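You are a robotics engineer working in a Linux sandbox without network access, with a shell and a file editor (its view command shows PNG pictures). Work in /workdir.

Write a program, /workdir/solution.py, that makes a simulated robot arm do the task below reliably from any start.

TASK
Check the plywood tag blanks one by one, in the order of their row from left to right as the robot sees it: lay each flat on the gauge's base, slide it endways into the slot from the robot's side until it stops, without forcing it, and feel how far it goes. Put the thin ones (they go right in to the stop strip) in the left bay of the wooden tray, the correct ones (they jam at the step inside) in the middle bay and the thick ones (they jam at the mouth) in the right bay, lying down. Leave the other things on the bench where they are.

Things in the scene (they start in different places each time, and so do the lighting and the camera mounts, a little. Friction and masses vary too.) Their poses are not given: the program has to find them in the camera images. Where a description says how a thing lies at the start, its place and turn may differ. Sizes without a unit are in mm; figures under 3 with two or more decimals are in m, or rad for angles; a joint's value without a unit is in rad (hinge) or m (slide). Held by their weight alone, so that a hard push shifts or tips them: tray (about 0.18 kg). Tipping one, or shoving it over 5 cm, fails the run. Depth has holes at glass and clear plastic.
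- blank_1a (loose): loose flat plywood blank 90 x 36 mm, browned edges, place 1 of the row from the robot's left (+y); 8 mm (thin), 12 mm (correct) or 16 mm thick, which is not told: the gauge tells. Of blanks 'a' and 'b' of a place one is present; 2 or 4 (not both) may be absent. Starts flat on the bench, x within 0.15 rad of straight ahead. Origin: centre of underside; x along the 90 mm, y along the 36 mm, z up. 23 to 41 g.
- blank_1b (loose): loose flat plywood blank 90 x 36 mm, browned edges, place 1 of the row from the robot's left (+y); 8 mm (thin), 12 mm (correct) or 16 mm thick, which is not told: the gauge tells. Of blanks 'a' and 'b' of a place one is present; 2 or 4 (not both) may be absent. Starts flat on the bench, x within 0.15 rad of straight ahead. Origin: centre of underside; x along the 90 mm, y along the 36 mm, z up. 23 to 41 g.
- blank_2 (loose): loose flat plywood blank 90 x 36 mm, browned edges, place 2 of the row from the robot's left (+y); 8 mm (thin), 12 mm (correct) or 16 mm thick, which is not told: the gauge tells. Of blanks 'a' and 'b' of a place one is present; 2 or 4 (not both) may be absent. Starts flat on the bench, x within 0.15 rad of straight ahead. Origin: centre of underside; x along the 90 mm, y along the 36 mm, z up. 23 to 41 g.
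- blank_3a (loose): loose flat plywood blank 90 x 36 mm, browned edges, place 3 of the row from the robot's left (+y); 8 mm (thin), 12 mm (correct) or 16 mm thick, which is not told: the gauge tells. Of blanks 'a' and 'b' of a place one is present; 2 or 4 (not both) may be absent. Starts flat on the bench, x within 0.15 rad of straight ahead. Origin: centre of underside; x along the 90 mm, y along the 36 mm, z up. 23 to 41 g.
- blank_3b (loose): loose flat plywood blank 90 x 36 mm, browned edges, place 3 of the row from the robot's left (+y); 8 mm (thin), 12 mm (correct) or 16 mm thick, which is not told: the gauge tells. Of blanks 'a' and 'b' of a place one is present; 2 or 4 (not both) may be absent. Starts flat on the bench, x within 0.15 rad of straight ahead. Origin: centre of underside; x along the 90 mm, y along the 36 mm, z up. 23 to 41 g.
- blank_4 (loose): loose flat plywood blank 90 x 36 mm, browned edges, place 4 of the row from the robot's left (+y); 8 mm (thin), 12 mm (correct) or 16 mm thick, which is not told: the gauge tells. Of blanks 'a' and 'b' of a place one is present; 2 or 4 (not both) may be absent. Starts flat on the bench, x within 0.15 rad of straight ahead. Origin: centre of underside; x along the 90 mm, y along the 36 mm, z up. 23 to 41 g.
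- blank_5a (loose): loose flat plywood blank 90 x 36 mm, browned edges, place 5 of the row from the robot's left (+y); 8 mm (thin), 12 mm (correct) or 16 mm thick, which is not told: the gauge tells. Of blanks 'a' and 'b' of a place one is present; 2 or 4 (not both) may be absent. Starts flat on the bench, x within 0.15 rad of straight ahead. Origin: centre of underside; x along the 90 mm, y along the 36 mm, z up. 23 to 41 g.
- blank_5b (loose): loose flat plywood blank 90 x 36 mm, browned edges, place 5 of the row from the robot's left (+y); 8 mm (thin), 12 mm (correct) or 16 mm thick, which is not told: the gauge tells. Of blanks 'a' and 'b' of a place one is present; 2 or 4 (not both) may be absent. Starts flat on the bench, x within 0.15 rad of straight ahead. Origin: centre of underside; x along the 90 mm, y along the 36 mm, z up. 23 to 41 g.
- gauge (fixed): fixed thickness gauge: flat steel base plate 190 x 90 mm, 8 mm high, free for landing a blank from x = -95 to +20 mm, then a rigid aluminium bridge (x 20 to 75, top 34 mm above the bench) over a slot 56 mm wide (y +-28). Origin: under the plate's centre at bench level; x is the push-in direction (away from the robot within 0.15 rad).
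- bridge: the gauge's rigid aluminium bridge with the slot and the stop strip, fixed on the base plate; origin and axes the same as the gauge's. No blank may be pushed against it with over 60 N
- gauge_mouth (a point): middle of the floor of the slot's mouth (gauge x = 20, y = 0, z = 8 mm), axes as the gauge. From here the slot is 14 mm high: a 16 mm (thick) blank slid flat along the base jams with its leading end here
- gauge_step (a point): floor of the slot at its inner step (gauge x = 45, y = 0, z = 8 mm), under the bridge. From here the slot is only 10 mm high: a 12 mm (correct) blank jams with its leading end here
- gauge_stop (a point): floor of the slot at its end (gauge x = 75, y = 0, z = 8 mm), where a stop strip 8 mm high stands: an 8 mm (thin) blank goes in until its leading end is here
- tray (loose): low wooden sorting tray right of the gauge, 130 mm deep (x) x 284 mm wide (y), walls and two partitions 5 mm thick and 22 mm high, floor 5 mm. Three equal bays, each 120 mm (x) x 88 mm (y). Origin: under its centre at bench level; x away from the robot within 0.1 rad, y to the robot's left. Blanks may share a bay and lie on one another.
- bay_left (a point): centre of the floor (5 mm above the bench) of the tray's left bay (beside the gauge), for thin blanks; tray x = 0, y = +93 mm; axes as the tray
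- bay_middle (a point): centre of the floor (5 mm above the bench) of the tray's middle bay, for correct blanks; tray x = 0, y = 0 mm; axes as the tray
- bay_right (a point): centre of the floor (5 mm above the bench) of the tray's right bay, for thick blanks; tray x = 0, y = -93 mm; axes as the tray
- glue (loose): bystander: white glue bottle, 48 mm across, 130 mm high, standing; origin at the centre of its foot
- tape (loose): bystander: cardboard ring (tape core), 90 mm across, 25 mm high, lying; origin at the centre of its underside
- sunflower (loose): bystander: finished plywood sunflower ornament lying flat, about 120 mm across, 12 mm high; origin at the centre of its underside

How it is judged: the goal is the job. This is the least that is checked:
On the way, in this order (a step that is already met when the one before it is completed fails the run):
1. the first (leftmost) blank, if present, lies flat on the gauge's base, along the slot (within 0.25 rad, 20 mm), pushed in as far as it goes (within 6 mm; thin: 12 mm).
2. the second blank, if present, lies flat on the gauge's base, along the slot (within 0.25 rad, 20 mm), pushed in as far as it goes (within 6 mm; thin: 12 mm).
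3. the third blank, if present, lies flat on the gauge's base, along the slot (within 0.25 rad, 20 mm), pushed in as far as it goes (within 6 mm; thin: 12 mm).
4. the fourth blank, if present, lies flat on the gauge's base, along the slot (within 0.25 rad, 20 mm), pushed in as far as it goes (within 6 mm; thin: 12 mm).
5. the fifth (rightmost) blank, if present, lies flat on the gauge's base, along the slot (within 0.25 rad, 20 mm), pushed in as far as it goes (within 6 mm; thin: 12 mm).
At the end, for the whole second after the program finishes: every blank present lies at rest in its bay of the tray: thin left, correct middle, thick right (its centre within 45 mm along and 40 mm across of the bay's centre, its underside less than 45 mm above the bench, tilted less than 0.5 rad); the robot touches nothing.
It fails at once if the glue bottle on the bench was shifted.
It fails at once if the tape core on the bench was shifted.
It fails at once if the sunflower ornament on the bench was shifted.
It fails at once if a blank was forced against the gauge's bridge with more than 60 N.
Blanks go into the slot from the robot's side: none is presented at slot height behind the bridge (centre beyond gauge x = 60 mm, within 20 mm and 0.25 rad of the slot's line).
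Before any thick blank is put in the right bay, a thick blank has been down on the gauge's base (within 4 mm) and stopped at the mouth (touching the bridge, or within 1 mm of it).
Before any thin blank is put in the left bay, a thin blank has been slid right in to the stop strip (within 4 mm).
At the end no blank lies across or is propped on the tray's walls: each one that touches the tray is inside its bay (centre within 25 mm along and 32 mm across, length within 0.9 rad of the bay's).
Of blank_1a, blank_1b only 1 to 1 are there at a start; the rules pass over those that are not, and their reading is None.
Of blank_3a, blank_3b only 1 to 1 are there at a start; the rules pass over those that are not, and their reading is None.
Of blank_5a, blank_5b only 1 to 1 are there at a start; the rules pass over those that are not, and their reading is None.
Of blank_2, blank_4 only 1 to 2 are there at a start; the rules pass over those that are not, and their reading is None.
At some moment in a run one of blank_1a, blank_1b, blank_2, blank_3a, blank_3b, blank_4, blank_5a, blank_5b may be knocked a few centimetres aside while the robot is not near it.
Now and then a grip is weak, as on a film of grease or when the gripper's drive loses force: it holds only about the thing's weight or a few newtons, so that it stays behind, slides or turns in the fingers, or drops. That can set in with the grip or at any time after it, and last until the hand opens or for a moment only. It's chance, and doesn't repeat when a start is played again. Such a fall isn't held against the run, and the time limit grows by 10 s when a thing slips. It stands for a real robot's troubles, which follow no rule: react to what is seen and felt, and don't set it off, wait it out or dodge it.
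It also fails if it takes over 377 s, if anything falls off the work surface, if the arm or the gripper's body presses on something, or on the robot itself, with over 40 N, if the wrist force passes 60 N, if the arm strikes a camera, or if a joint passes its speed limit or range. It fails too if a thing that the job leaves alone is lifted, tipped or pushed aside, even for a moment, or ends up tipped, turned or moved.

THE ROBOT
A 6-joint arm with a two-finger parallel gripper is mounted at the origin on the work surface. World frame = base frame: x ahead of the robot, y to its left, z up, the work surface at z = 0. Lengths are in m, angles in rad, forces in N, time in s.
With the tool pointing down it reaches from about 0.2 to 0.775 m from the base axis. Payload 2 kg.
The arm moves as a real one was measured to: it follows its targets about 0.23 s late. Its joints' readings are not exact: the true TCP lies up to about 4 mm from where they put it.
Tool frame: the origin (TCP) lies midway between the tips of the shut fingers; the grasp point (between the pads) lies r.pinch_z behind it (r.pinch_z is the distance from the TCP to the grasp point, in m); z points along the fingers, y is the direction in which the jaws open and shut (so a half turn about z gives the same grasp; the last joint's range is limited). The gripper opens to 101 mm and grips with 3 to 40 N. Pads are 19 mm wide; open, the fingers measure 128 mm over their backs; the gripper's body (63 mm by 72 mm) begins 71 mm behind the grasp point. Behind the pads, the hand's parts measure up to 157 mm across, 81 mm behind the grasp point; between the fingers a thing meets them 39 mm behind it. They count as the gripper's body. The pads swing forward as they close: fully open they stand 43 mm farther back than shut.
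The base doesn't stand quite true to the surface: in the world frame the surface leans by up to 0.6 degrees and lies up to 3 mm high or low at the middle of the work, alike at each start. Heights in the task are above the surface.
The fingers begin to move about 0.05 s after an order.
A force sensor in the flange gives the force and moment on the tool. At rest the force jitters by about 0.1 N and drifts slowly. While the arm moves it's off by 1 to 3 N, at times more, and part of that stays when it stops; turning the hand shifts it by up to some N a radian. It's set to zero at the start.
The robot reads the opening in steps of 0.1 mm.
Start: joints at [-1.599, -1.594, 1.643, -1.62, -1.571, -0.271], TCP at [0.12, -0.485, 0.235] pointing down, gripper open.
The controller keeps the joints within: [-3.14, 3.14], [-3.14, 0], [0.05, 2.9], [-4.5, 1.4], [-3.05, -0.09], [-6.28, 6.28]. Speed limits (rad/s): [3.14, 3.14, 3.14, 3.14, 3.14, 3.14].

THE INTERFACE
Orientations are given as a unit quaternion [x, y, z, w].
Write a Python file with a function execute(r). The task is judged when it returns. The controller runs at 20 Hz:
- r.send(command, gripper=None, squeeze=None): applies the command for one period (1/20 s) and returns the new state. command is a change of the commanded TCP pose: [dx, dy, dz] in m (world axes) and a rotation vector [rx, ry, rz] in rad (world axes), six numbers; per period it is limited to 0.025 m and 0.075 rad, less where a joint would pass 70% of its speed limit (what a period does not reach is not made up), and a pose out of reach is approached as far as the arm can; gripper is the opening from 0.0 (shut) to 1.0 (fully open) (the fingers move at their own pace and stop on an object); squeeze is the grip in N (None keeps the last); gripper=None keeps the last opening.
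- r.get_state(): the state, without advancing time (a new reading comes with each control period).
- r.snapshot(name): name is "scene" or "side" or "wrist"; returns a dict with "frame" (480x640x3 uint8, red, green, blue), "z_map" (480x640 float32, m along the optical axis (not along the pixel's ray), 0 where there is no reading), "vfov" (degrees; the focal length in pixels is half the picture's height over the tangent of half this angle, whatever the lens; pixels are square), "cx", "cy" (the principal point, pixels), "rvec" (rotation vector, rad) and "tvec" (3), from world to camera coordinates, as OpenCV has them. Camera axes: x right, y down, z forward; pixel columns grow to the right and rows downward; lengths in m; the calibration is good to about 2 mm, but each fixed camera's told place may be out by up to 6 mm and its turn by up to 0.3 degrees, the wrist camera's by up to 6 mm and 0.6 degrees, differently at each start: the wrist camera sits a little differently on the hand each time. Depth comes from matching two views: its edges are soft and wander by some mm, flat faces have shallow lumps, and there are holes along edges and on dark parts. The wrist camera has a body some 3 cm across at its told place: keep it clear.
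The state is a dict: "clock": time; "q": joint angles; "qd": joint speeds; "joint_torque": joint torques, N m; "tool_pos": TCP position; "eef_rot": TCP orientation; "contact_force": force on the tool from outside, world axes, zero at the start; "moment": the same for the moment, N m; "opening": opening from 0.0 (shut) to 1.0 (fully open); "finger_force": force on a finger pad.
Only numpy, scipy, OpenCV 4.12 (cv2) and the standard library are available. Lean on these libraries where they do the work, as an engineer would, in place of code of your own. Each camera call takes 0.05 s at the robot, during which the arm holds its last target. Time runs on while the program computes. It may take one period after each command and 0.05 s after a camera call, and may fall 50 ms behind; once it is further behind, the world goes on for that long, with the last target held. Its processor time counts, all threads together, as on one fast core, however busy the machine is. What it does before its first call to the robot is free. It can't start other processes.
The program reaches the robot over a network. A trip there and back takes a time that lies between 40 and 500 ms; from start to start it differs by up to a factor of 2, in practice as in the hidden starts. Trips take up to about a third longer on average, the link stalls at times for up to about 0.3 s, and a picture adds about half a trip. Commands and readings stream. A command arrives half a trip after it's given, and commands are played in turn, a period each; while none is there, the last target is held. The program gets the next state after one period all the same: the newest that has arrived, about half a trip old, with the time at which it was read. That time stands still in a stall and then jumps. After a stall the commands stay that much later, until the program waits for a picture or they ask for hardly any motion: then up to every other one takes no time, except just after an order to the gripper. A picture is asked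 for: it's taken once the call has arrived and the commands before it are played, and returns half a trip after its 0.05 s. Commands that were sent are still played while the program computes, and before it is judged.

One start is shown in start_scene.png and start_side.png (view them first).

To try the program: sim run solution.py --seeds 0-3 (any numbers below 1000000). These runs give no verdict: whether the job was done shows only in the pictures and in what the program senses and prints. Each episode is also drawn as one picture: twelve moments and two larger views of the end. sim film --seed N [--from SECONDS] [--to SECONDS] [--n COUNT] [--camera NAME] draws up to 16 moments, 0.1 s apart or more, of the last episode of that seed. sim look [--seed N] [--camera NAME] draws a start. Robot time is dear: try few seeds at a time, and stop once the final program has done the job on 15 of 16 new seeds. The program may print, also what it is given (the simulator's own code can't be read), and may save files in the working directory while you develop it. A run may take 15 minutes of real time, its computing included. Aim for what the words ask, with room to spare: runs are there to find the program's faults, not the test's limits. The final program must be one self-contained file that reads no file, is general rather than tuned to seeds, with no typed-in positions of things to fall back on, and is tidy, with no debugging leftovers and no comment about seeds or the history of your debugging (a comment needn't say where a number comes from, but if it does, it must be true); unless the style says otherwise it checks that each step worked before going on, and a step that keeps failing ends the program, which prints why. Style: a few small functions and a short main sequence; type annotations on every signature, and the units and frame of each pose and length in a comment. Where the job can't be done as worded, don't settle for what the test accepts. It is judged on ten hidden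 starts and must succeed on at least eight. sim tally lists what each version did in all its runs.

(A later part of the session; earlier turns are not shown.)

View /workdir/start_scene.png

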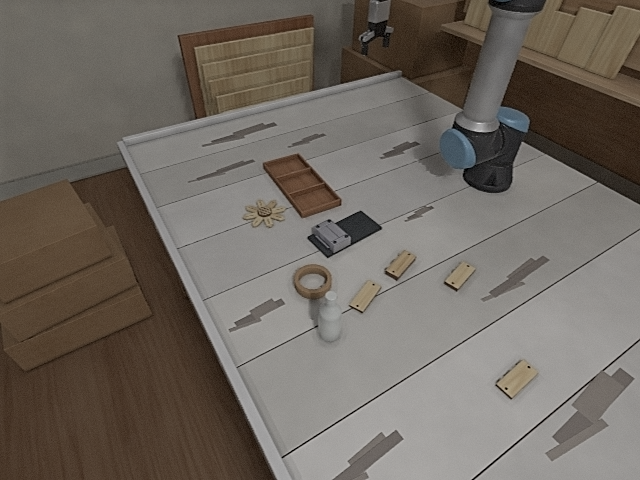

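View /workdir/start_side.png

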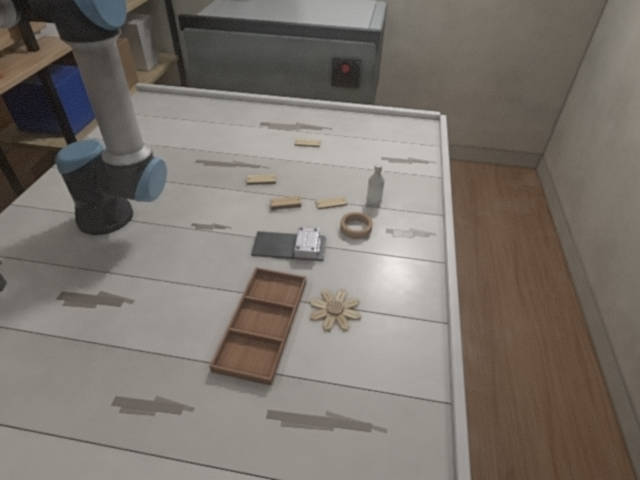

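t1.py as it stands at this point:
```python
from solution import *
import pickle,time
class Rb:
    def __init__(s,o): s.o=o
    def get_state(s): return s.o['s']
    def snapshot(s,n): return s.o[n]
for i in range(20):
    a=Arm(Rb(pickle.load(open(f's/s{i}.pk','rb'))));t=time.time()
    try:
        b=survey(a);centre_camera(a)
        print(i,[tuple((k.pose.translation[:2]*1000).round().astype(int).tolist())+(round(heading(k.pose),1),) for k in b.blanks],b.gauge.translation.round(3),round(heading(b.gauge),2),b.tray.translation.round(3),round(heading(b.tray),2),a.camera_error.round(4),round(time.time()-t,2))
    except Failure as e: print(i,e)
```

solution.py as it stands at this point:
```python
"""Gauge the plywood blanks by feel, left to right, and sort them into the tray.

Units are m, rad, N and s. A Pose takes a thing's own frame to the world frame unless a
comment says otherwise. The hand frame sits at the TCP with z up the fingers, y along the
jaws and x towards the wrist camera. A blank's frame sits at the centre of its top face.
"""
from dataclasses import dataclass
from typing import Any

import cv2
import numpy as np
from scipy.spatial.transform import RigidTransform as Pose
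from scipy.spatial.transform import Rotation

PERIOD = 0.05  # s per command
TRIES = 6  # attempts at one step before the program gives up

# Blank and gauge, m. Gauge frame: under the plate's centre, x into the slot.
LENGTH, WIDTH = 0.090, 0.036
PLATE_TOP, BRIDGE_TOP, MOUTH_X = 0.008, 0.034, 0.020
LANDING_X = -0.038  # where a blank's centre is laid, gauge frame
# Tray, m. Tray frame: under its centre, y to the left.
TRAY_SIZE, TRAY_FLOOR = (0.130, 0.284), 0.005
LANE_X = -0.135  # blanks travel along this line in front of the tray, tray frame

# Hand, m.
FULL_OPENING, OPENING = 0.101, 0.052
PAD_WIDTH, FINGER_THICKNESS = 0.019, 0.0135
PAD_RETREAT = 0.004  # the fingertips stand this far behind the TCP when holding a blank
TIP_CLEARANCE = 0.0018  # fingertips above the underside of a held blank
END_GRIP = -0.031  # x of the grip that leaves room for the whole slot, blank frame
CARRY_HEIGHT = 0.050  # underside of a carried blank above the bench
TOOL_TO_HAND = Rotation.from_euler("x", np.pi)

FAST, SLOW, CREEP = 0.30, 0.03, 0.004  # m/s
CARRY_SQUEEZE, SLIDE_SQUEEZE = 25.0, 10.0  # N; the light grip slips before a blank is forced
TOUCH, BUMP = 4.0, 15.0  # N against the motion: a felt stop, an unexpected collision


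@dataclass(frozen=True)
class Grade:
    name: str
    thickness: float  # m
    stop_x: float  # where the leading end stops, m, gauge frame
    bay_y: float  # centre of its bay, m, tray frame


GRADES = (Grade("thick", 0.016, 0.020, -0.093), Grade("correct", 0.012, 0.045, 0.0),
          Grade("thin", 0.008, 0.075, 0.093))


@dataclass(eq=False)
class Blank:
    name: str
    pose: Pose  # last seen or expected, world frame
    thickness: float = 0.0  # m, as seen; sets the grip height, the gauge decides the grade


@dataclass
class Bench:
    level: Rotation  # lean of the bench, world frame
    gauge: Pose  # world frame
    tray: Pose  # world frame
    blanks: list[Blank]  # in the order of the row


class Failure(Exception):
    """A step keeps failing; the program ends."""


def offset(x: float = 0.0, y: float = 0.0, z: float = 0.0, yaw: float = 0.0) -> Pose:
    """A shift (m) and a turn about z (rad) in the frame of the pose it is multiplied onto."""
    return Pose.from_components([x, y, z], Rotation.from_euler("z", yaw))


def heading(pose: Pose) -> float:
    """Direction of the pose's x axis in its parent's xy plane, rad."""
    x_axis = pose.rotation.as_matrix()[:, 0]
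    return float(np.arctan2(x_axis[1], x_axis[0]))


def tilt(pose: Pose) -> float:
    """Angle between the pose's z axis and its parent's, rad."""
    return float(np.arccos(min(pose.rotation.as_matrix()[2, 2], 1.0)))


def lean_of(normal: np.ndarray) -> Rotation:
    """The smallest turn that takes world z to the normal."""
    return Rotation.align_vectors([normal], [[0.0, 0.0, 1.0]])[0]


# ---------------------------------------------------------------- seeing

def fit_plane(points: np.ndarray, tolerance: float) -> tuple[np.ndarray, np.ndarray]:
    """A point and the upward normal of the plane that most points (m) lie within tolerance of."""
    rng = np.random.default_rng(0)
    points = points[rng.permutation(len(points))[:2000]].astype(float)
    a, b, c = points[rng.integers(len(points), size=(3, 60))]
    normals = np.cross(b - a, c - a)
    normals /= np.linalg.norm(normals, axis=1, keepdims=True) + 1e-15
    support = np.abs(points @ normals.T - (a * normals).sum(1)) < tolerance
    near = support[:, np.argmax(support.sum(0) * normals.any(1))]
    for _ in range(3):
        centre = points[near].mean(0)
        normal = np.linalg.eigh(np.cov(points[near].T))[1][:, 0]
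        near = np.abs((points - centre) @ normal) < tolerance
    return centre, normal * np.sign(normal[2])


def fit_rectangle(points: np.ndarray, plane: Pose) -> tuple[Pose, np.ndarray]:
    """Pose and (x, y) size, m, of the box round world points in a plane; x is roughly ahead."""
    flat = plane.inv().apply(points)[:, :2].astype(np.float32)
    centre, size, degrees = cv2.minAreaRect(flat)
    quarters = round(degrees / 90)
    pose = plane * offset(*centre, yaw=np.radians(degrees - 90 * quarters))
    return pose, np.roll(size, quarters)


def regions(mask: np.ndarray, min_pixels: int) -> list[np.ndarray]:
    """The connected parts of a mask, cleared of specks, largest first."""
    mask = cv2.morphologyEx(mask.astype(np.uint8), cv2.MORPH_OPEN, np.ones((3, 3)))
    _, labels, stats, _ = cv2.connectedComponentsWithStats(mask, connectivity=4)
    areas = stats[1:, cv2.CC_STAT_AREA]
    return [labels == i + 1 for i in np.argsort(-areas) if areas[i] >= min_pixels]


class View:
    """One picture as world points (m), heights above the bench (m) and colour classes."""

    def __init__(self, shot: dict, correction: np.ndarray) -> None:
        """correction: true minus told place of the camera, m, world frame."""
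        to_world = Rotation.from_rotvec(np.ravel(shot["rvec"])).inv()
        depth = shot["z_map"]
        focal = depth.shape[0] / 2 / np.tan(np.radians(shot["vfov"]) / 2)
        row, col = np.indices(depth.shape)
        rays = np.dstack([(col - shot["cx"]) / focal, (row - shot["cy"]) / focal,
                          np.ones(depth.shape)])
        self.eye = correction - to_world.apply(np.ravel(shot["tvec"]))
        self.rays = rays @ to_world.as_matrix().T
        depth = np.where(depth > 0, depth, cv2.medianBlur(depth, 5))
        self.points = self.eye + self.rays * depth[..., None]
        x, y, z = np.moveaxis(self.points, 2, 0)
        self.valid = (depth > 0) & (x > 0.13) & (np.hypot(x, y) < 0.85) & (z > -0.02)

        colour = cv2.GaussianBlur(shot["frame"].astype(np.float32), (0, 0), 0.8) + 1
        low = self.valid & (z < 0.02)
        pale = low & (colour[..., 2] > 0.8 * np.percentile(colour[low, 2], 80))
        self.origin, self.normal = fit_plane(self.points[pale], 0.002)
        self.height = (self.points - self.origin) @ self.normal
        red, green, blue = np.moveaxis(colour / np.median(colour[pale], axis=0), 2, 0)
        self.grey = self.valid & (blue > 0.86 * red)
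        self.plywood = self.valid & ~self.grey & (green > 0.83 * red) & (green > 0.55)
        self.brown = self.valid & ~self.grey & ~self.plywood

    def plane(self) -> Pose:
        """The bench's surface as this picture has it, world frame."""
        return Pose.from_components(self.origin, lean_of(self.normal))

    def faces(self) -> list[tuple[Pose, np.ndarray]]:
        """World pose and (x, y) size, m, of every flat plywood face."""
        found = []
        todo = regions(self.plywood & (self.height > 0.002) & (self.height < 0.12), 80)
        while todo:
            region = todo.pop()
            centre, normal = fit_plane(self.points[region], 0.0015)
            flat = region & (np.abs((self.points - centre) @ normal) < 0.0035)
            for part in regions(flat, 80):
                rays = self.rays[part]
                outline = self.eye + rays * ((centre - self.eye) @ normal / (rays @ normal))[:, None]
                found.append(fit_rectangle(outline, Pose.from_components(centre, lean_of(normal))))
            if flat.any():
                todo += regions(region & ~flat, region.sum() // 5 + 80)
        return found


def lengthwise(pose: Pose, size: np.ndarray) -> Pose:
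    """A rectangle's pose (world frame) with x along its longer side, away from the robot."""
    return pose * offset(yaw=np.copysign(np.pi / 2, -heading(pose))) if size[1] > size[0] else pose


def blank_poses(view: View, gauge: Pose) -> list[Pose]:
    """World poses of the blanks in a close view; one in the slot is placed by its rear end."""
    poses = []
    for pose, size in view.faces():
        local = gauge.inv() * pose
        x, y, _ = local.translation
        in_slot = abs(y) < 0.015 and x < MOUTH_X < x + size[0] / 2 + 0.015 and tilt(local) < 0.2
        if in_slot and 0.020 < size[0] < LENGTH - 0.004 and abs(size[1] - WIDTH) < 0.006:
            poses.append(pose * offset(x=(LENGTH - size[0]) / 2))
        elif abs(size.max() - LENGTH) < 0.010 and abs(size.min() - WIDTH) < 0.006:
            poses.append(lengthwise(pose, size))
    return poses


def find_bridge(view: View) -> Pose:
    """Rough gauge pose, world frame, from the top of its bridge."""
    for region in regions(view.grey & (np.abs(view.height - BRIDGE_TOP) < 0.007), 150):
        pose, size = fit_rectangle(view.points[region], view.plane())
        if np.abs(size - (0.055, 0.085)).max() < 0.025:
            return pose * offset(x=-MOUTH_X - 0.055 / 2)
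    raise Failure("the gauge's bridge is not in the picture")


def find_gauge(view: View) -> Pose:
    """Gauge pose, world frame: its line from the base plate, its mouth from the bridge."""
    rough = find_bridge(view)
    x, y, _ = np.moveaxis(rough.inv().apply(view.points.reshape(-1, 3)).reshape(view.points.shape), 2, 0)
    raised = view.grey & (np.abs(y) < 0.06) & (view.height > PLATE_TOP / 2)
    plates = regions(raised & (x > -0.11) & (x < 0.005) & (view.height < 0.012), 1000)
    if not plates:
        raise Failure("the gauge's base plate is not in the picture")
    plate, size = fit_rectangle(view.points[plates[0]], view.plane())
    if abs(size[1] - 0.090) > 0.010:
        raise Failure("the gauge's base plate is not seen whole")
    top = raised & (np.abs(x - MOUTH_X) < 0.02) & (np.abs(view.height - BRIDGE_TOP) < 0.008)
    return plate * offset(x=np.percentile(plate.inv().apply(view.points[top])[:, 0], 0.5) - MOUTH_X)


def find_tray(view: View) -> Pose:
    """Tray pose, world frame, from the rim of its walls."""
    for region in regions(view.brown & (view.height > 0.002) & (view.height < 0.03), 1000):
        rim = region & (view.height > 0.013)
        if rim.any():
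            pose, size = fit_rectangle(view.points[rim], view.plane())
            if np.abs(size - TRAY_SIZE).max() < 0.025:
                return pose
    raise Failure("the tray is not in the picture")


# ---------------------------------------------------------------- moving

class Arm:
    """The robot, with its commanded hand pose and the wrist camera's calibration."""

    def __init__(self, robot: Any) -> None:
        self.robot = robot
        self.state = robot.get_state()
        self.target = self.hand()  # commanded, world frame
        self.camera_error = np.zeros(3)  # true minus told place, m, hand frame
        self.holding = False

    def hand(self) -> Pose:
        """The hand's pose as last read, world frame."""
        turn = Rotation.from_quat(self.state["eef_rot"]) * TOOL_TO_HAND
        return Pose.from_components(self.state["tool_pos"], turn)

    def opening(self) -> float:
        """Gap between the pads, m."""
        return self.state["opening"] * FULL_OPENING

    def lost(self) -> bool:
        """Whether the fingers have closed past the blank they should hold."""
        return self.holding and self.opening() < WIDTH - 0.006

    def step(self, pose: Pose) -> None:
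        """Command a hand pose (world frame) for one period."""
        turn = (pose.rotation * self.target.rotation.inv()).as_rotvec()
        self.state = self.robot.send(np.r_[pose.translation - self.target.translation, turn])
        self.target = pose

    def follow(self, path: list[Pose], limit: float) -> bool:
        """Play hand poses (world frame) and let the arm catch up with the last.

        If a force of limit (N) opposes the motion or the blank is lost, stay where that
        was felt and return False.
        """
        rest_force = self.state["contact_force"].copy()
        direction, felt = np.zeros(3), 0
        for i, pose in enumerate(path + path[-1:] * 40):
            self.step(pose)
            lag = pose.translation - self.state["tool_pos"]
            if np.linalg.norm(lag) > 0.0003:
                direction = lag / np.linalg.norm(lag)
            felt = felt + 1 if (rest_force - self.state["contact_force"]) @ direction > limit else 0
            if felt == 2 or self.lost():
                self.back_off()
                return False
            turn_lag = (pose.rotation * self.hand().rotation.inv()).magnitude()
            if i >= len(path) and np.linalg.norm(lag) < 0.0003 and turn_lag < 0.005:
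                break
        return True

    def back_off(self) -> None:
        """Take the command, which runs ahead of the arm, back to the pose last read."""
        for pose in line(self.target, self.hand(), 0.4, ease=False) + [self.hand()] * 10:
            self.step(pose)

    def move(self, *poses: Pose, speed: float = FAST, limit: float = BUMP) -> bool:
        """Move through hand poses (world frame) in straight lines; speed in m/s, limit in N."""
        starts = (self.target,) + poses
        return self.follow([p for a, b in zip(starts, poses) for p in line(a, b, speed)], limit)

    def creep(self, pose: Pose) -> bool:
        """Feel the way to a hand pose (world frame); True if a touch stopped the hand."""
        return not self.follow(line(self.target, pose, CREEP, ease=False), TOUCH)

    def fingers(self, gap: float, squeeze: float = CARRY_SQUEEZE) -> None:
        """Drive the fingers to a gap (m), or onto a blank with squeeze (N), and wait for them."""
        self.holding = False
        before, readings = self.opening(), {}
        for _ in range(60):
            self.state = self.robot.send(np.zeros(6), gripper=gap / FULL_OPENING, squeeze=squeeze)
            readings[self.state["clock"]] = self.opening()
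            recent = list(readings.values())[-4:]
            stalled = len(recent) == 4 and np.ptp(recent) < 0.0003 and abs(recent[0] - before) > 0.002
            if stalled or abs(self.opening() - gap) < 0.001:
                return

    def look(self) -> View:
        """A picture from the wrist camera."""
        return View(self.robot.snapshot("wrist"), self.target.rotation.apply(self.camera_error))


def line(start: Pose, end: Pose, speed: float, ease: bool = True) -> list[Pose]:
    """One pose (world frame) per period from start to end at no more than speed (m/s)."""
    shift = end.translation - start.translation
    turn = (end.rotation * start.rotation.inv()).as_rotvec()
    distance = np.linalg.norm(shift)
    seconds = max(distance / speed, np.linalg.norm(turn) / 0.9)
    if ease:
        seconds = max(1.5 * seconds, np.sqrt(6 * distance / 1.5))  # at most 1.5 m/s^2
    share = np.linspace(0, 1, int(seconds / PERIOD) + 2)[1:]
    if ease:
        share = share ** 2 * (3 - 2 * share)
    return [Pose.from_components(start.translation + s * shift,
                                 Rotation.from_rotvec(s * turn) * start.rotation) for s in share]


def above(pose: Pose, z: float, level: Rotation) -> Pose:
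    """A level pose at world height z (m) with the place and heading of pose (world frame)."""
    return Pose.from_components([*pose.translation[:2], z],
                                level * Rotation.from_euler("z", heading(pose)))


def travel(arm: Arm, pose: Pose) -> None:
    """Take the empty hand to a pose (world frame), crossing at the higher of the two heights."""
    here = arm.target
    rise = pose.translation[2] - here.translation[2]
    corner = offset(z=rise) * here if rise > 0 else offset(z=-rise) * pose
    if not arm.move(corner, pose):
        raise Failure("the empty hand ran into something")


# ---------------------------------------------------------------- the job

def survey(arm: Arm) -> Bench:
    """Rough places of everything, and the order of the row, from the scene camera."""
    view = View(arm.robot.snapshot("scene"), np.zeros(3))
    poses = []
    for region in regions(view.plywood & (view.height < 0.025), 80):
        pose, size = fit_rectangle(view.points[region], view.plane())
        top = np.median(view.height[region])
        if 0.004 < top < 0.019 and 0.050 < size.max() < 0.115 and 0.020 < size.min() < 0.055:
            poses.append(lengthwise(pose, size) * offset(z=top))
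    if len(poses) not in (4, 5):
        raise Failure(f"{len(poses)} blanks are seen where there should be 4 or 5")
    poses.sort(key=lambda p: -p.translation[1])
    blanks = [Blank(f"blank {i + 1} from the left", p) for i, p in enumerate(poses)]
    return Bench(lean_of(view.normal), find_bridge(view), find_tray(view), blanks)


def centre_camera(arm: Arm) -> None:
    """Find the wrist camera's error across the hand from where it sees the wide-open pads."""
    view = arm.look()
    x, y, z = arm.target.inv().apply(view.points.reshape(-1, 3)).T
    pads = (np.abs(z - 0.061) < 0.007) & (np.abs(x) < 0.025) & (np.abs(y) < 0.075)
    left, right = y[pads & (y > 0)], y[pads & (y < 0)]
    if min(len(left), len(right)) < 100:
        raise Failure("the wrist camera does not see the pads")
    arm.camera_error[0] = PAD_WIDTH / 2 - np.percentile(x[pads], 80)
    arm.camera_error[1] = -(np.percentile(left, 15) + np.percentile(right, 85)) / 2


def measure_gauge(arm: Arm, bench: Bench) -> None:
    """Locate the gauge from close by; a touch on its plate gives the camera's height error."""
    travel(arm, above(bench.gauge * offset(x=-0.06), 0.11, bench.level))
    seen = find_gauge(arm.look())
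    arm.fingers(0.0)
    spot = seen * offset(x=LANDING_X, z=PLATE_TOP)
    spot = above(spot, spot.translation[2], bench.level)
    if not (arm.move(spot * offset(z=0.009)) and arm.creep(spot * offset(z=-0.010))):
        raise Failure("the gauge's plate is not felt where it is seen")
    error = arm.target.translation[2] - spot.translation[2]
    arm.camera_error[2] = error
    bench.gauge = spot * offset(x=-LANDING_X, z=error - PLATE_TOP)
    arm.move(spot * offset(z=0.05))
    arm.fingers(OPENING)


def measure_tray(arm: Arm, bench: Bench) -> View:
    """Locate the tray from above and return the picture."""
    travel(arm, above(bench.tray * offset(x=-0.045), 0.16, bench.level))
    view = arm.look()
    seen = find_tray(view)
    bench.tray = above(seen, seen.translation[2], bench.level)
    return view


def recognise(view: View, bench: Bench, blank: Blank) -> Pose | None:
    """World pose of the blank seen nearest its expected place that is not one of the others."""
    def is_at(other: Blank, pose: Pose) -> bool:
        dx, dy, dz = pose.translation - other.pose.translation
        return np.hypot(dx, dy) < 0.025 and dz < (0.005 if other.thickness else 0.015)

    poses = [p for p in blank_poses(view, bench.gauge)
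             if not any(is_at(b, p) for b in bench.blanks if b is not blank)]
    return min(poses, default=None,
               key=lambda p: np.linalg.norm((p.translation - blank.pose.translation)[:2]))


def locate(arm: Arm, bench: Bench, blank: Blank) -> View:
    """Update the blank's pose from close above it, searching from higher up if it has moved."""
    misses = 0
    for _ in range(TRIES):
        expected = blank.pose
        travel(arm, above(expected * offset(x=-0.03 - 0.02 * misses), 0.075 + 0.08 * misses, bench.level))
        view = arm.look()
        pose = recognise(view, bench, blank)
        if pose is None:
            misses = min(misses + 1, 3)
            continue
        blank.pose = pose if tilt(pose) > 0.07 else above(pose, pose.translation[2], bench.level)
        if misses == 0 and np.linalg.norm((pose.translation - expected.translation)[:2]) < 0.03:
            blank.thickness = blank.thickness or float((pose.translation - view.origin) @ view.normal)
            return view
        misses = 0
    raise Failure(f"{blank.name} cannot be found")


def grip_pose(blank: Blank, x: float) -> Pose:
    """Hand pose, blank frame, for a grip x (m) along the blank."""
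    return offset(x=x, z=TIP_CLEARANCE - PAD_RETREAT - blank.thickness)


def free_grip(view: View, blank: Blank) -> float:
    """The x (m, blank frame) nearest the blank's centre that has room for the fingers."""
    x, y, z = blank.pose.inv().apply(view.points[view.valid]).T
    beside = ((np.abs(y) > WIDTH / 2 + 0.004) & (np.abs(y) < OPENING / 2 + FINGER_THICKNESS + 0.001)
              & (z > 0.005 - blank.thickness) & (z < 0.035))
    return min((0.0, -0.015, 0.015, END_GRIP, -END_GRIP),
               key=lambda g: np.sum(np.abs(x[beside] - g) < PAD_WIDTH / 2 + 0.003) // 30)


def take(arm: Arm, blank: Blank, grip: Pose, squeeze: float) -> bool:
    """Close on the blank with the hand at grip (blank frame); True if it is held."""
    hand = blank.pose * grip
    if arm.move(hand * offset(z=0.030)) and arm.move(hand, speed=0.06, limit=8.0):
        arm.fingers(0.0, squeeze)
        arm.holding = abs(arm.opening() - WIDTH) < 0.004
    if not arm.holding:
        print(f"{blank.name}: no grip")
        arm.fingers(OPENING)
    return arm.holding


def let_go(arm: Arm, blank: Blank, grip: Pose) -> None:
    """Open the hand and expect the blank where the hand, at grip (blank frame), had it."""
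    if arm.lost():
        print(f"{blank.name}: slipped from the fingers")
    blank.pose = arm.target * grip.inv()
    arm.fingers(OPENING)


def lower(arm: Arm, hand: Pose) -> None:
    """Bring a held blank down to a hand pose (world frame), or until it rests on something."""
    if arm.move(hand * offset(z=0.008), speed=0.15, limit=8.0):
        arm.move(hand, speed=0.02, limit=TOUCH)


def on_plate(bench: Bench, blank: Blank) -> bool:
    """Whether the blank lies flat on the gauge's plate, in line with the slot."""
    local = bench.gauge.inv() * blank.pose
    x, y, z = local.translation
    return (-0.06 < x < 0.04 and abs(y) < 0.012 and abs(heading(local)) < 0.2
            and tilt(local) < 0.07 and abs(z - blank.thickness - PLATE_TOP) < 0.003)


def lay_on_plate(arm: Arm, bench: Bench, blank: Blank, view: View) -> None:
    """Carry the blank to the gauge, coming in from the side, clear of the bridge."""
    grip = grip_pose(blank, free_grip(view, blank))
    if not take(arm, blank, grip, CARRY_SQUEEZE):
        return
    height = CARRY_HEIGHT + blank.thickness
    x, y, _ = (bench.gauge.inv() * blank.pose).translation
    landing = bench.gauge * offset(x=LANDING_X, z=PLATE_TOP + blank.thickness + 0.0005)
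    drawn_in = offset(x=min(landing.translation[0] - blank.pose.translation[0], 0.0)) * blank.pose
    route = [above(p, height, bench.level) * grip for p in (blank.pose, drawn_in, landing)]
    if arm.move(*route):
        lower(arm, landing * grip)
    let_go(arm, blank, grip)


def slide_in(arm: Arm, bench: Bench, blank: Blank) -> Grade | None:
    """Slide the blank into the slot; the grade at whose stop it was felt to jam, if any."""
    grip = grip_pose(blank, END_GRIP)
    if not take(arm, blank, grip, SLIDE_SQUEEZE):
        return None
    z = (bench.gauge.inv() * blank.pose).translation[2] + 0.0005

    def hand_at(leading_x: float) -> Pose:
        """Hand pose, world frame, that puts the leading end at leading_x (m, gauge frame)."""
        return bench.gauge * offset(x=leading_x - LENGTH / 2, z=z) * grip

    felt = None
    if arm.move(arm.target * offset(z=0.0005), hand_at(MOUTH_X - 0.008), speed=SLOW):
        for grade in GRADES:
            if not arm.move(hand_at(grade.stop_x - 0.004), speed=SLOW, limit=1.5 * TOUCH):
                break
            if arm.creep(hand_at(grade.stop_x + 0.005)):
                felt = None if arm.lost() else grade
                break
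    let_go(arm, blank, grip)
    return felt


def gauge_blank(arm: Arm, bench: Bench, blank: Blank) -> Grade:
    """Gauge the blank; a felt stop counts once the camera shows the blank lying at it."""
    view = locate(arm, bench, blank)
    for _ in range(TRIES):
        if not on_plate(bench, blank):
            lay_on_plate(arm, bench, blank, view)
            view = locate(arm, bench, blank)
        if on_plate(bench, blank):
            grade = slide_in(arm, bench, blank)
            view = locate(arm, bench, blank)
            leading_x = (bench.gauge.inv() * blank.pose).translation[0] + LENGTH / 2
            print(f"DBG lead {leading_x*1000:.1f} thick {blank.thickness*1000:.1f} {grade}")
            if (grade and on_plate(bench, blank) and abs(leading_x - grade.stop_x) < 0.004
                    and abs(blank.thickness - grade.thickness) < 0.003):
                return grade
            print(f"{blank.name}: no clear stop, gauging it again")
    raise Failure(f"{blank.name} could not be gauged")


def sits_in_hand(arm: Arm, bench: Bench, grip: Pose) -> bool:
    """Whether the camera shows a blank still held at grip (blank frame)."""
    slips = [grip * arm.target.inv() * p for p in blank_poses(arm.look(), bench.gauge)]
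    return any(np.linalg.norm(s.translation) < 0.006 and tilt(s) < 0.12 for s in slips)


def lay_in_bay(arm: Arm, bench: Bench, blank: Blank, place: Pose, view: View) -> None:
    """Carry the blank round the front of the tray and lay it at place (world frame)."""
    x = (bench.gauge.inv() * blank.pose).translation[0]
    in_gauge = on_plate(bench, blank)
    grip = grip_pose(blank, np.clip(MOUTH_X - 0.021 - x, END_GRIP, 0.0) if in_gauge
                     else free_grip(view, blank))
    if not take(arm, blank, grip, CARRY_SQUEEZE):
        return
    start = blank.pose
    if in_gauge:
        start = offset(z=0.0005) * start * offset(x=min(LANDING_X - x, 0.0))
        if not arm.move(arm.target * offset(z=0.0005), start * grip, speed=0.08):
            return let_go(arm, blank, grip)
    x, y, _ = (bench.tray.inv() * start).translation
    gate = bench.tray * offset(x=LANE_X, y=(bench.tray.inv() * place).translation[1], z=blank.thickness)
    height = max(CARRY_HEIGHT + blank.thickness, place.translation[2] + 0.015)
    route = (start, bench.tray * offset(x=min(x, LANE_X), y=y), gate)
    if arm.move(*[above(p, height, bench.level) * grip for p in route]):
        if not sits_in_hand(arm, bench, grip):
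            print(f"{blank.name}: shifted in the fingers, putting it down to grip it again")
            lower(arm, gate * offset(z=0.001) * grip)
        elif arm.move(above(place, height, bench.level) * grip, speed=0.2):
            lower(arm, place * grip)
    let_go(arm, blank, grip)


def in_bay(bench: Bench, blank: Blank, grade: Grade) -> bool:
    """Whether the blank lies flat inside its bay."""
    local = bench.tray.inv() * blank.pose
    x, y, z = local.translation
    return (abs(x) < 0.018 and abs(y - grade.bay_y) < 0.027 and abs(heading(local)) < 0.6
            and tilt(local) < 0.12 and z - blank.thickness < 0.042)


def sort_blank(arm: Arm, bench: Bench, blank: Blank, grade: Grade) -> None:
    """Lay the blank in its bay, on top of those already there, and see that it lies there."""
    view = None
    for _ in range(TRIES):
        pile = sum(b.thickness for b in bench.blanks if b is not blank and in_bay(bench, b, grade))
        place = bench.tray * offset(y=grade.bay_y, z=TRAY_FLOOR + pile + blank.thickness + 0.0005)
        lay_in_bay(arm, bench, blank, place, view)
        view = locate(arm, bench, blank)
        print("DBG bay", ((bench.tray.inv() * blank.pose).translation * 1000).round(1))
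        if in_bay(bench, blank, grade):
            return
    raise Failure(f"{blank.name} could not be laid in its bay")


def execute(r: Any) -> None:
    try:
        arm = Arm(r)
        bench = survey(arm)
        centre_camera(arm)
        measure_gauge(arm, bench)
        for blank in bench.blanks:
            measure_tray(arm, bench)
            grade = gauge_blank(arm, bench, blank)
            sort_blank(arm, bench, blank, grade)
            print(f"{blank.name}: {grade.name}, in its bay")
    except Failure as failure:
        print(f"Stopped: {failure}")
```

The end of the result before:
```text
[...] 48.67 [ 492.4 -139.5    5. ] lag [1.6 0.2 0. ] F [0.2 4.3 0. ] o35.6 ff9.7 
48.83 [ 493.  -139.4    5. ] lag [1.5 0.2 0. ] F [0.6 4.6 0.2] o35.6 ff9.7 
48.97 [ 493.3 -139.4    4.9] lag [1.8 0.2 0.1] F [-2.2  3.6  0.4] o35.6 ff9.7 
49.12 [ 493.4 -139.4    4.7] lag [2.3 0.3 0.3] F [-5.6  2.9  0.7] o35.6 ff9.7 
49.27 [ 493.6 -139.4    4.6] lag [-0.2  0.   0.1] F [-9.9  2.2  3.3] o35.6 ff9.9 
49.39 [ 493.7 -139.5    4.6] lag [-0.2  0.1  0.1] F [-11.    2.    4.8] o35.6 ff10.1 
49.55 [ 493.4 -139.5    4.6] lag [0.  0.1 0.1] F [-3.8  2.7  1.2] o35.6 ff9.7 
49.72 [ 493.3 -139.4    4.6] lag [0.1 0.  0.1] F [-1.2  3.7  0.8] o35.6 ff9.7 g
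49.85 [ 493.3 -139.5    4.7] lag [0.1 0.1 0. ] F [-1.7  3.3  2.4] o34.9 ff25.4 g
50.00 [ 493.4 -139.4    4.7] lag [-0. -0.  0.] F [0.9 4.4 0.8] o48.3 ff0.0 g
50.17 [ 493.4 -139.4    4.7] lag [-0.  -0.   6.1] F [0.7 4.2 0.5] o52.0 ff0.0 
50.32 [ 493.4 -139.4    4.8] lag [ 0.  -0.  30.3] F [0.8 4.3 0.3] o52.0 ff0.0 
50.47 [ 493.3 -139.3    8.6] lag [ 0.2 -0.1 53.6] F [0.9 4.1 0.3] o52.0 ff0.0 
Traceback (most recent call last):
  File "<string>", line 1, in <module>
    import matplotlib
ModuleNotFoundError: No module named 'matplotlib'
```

```bash
cd /workdir; python3 - <<'E'
s=open('solution.py').read()
def rep(a,b,new):
    global s
    i=s.index(a);j=s.index(b,i);s=s[:i]+new+s[j:]
def sub(a,b):
    global s
    assert a in s,a
    s=s.replace(a,b)
sub("(green > 0.55)","(green > 0.3)")
sub("FAST, SLOW, CREEP = 0.30, 0.03, 0.004  # m/s","FAST, CARRY, SLIDE = 0.50, 0.35, 0.008  # m/s")
sub("= 25.0, 10.0","= 25.0, 8.0")
sub("regions(view.plywood & (view.height < 0.025), 80):\n        pose, size = fit_rectangle(view.points[region], view.plane())",
    "regions(view.plywood, 120):\n        core = cv2.erode(region.astype(np.uint8), np.ones((3, 3))) > 0\n        pose, size = fit_rectangle(view.points[core], view.plane())")
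sub("0.020 < size.min() < 0.055","0.020 < size.min() < 0.050")
rep("    def follow(","    def back_off",'''    def follow(self, path: list[Pose], limit: float, lead: float = np.inf) -> bool:
        """Play hand poses (world frame), at most lead (m) ahead of the arm, and let it catch up.

        If a force of limit (N) opposes the motion or the blank is lost, stay where that
        was felt and return False.
        """
        rest_force = self.state["contact_force"].copy()
        direction, felt, waited, i = np.zeros(3), 0, 0, 0
        while waited < 60:
            self.step(path[i])
            lag = path[i].translation - self.state["tool_pos"]
            distance = np.linalg.norm(lag)
            if distance > 0.0003:
                direction = lag / distance
            felt = felt + 1 if (rest_force - self.state["contact_force"]) @ direction > limit else 0
            if felt == 2 or self.lost():
                break
            if i + 1 < len(path) and distance < lead:
                i, waited = i + 1, 0
            elif distance < 0.0007 and (path[i].rotation * self.hand().rotation.inv()).magnitude() < 0.01:
                return True
            else:
                waited += 1
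        self.back_off()
        return False

''')
rep("    def creep(","    def fingers",'''    def feel(self, pose: Pose) -> bool:
        """Creep to a hand pose (world frame), gently enough for rigid things; True on a touch."""
        return not self.follow(line(self.target, pose, 0.003, ease=False), TOUCH, lead=0.0008)

''')
sub("squeeze: float = CARRY_SQUEEZE) -> None","squeeze: float | None = None) -> None")
sub("    arm.fingers(0.0)\n","    arm.fingers(0.0, CARRY_SQUEEZE)\n")
sub("spot * offset(z=0.009)) and arm.creep(","spot * offset(z=0.008)) and arm.feel(")
sub("    arm.move(spot * offset(z=0.05))\n","    print('DBG cam', arm.camera_error)\n    arm.move(spot * offset(z=0.05))\n")
rep("def free_grip","def let_go",'''def free_grip(view: View, blank: Blank) -> tuple[float, bool]:
    """The x (m, blank frame) with most room for the fingers, central if it can be; is it clear?"""
    x, y, z = blank.pose.inv().apply(view.points[view.valid]).T
    beside = ((np.abs(y) > WIDTH / 2 + 0.004) & (np.abs(y) < OPENING / 2 + FINGER_THICKNESS + 0.002)
              & (z > 0.004 - blank.thickness) & (z < 0.035))
    options = (0.0, -0.015, 0.015, END_GRIP, -END_GRIP)
    clutter = [np.sum(np.abs(x[beside] - g) < PAD_WIDTH / 2 + 0.003) // 30 for g in options]
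    return options[np.argmin(clutter)], min(clutter) == 0 and tilt(blank.pose) < 0.07


def take(arm: Arm, blank: Blank, x: float, clear: bool, squeeze: float) -> Pose | None:
    """Grip the blank x (m) along it; the hand's pose in the blank frame, or None without a grip.

    Where the fingers' way is not known to be clear, they feel their way down.
    """
    hand = blank.pose * grip_pose(blank, x)
    if clear:
        arrived = arm.move(hand * offset(z=0.035), hand, speed=0.15)
    else:
        arrived = arm.move(hand * offset(z=0.035), hand * offset(z=0.018), speed=0.15)
        if arrived and arm.feel(hand):
            arm.move(arm.target * offset(z=PAD_RETREAT))
    if arrived:
        arm.fingers(0.0, squeeze)
        arm.holding = abs(arm.opening() - WIDTH) < 0.004
    if arm.holding:
        return blank.pose.inv() * arm.target
    print(f"{blank.name}: no grip")
    arm.fingers(OPENING)
    return None


''')
sub('''    grip = grip_pose(blank, free_grip(view, blank))
    if not take(arm, blank, grip, CARRY_SQUEEZE):
        return
    height = CARRY_HEIGHT + blank.thickness
    x, y, _ = (bench.gauge.inv() * blank.pose).translation
''','''    grip = take(arm, blank, *free_grip(view, blank), CARRY_SQUEEZE)
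    if grip is None:
        return
    height = CARRY_HEIGHT + blank.thickness
''')
sub("    if arm.move(*route):","    if arm.move(*route, speed=CARRY):")
sub("for p in route]):","for p in route], speed=CARRY):")
rep("def slide_in","def gauge_blank",'''def slide_in(arm: Arm, bench: Bench, blank: Blank) -> Grade | None:
    """Slide the blank into the slot until it stops; the grade whose stop was felt, if any."""
    grip = take(arm, blank, END_GRIP, True, SLIDE_SQUEEZE)
    if grip is None:
        return None
    z = (bench.gauge.inv() * blank.pose).translation[2] + 0.0005
    start, end = [bench.gauge * offset(x=leading_x - LENGTH / 2, z=z) * grip
                  for leading_x in (MOUTH_X - 0.008, GRADES[-1].stop_x + 0.005)]
    stopped = (arm.move(arm.target * offset(z=0.0005), start, speed=0.05)
               and not arm.follow(line(start, end, SLIDE, ease=False), TOUCH, lead=0.005)
               and not arm.lost())
    let_go(arm, blank, grip)
    print(f"DBG felt {leading_end(bench, blank)*1000:.1f}")
    return next((g for g in GRADES if stopped and abs(leading_end(bench, blank) - g.stop_x) < 0.008), None)


''')
sub("def on_plate(",'''def leading_end(bench: Bench, blank: Blank) -> float:
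    """x of the blank's leading end, m, gauge frame."""
    return (bench.gauge.inv() * blank.pose).translation[0] + LENGTH / 2


def on_plate(''')
sub("            leading_x = (bench.gauge.inv() * blank.pose).translation[0] + LENGTH / 2\n","            leading_x = leading_end(bench, blank)\n")
rep("    grip = grip_pose(blank, np.clip","    start = blank.pose",'''    hold = (np.clip(MOUTH_X - 0.021 - x, END_GRIP, 0.0), True) if in_gauge else free_grip(view, blank)
    grip = take(arm, blank, *hold, CARRY_SQUEEZE)
    if grip is None:
        return
''')
rep("        pile = sum(","        lay_in_bay",'''        tops = [(bench.tray.inv() * b.pose).translation[2]
                for b in bench.blanks if b is not blank and in_bay(bench, b, grade)]
        place = bench.tray * offset(y=grade.bay_y, z=max(tops, default=TRAY_FLOOR) + blank.thickness + 0.0005)
''')
open('solution.py','w').write(s)
E
python3 t1.py
```

```text
0 [(410, 380, -0.0), (599, 279, 0.0), (458, 188, 0.3), (604, 110, -0.0), (473, 9, -0.5)] [ 0.47  -0.117  0.   ] -0.14 [ 0.421 -0.345  0.   ] 0.06 [0.0026 0.0023 0.    ] 0.12
1 [(434, 481, -0.1), (420, 367, 0.5), (568, 321, -0.0), (457, -42, -0.0)] [ 0.493 -0.142 -0.005] 0.13 [ 0.412 -0.401 -0.005] -0.01 [ 0.0022 -0.0036  0.    ] 0.09
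2 [(402, 342, -0.0), (493, 220, 0.1), (494, 137, -0.5), (647, 106, -0.2), (435, 68, -0.2)] [ 0.464 -0.092 -0.01 ] -0.07 [ 0.427 -0.329 -0.011] -0.1 [0.0046 0.0014 0.    ] 0.09
3 [(614, 338, 0.1), (450, 301, 0.2), (533, 246, 0.4), (413, 190, 0.3)] [ 0.527  0.014 -0.005] 0.02 [ 0.46  -0.229 -0.004] -0.07 [-0.0005  0.0007  0.    ] 0.09
4 [(470, 486, -0.2), (554, 332, -0.1), (395, 292, 0.3), (648, 233, 0.4), (495, 168, 0.7)] [ 0.545 -0.178  0.004] -0.19 [ 0.46  -0.425  0.005] -0.06 [-0.0007  0.0006  0.    ] 0.09
5 [(457, 534, 0.0), (599, 315, -0.4), (581, 157, -0.1), (418, 76, -0.1)] [ 0.534 -0.099  0.002] -0.11 [ 0.414 -0.358  0.004] -0.09 [-0.0037  0.0019  0.    ] 0.09
6 [(370, 351, 0.2), (448, 263, 0.1), (637, 228, 0.3), (520, 191, 0.5)] [ 0.603  0.008 -0.001] -0.0 [ 0.576 -0.231 -0.   ] -0.03 [-0.0002  0.0025  0.    ] 0.09
7 [(400, 403, -0.1), (451, 151, 0.3), (581, 80, -0.4), (419, 42, -0.4)] [ 0.611 -0.033  0.   ] -0.05 [ 0.522 -0.276  0.   ] 0.05 [ 0.0001 -0.0011  0.    ] 0.12
8 [(404, 409, 0.4), (575, 352, 0.2), (560, 258, 0.0), (480, 152, -0.1), (435, -5, -0.2)] [ 0.604 -0.056 -0.   ] 0.12 [ 0.582 -0.313  0.001] -0.03 [ 0.0015 -0.0015  0.    ] 0.11
9 [(479, 446, -0.1), (597, 392, -0.2), (459, 357, -0.1), (490, 276, 0.2), (601, 178, -0.1)] [ 0.491  0.027 -0.003] 0.07 [ 0.421 -0.205 -0.003] 0.08 [-0.0001  0.0029  0.    ] 0.11
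10 [(396, 494, 0.6), (518, 430, -0.1), (615, 284, 0.4), (470, 219, -0.2), (462, 110, 0.3)] [ 0.503 -0.117 -0.003] -0.13 [ 0.407 -0.364 -0.004] 0.05 [ 0.0036 -0.0032  0.    ] 0.12
11 [(442, 298, 0.2), (494, 219, -0.0), (417, 145, -0.5), (573, -39, 0.1)] [ 0.546 -0.173 -0.003] -0.12 [ 0.482 -0.409 -0.002] -0.07 [0.0048 0.0022 0.    ] 0.12
12 [(510, 466, 0.1), (540, 285, 0.2), (427, 178, -0.3), (632, 64, -0.2), (525, -15, 0.1)] [ 0.556 -0.133 -0.003] -0.23 [ 0.496 -0.4   -0.001] -0.1 [-0.0024  0.      0.    ] 0.1
13 [(503, 342, 0.1), (639, 222, -0.1), (462, 175, 0.1), (652, 114, -0.2), (428, 33, 0.2)] [ 0.588 -0.09  -0.001] -0.08 [ 0.462 -0.336 -0.002] -0.1 [-0.0002  0.0033  0.    ] 0.09
14 [(416, 514, -0.1), (439, 440, -0.2), (516, 245, 0.0), (451, 167, 0.0), (589, 120, -0.2)] [ 0.562 -0.077 -0.005] 0.1 [ 0.486 -0.318 -0.006] 0.04 [0.0024 0.0019 0.    ] 0.09
15 [(433, 463, 0.4), (438, 352, 0.6), (586, 235, 0.3), (470, 195, 0.1)] [ 0.522 -0.125 -0.007] -0.16 [ 0.449 -0.389 -0.007] -0.05 [-0.0011 -0.0047  0.    ] 0.09
16 [(479, 530, 0.6), (473, 428, -0.0), (542, 357, 0.3), (489, 177, 0.0), (628, -10, 0.1)] [ 0.502 -0.133 -0.011] -0.03 [ 0.444 -0.384 -0.012] 0.06 [ 0.0026 -0.0005  0.    ] 0.09
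17 [(476, 492, 0.1), (523, 300, 0.1), (575, 227, 0.0), (499, 155, 0.1), (515, 11, -0.4)] [ 0.498 -0.129 -0.001] -0.06 [ 0.388 -0.371 -0.001] 0.03 [-0.0037 -0.0005  0.    ] 0.09
18 [(443, 529, 0.3), (588, 392, 0.0), (627, 214, -0.3), (588, 137, -0.1)] [ 0.574  0.013 -0.006] -0.14 [ 0.554 -0.237 -0.006] 0.0 [0.003  0.0014 0.    ] 0.1
19 [(385, 443, 0.5), (564, 214, 0.0), (417, 133, -0.5), (571, 30, -0.1)] [ 0.627 -0.1   -0.   ] -0.11 [ 0.553 -0.354 -0.   ] 0.01 [ 0.0013 -0.0026  0.    ] 0.09
```

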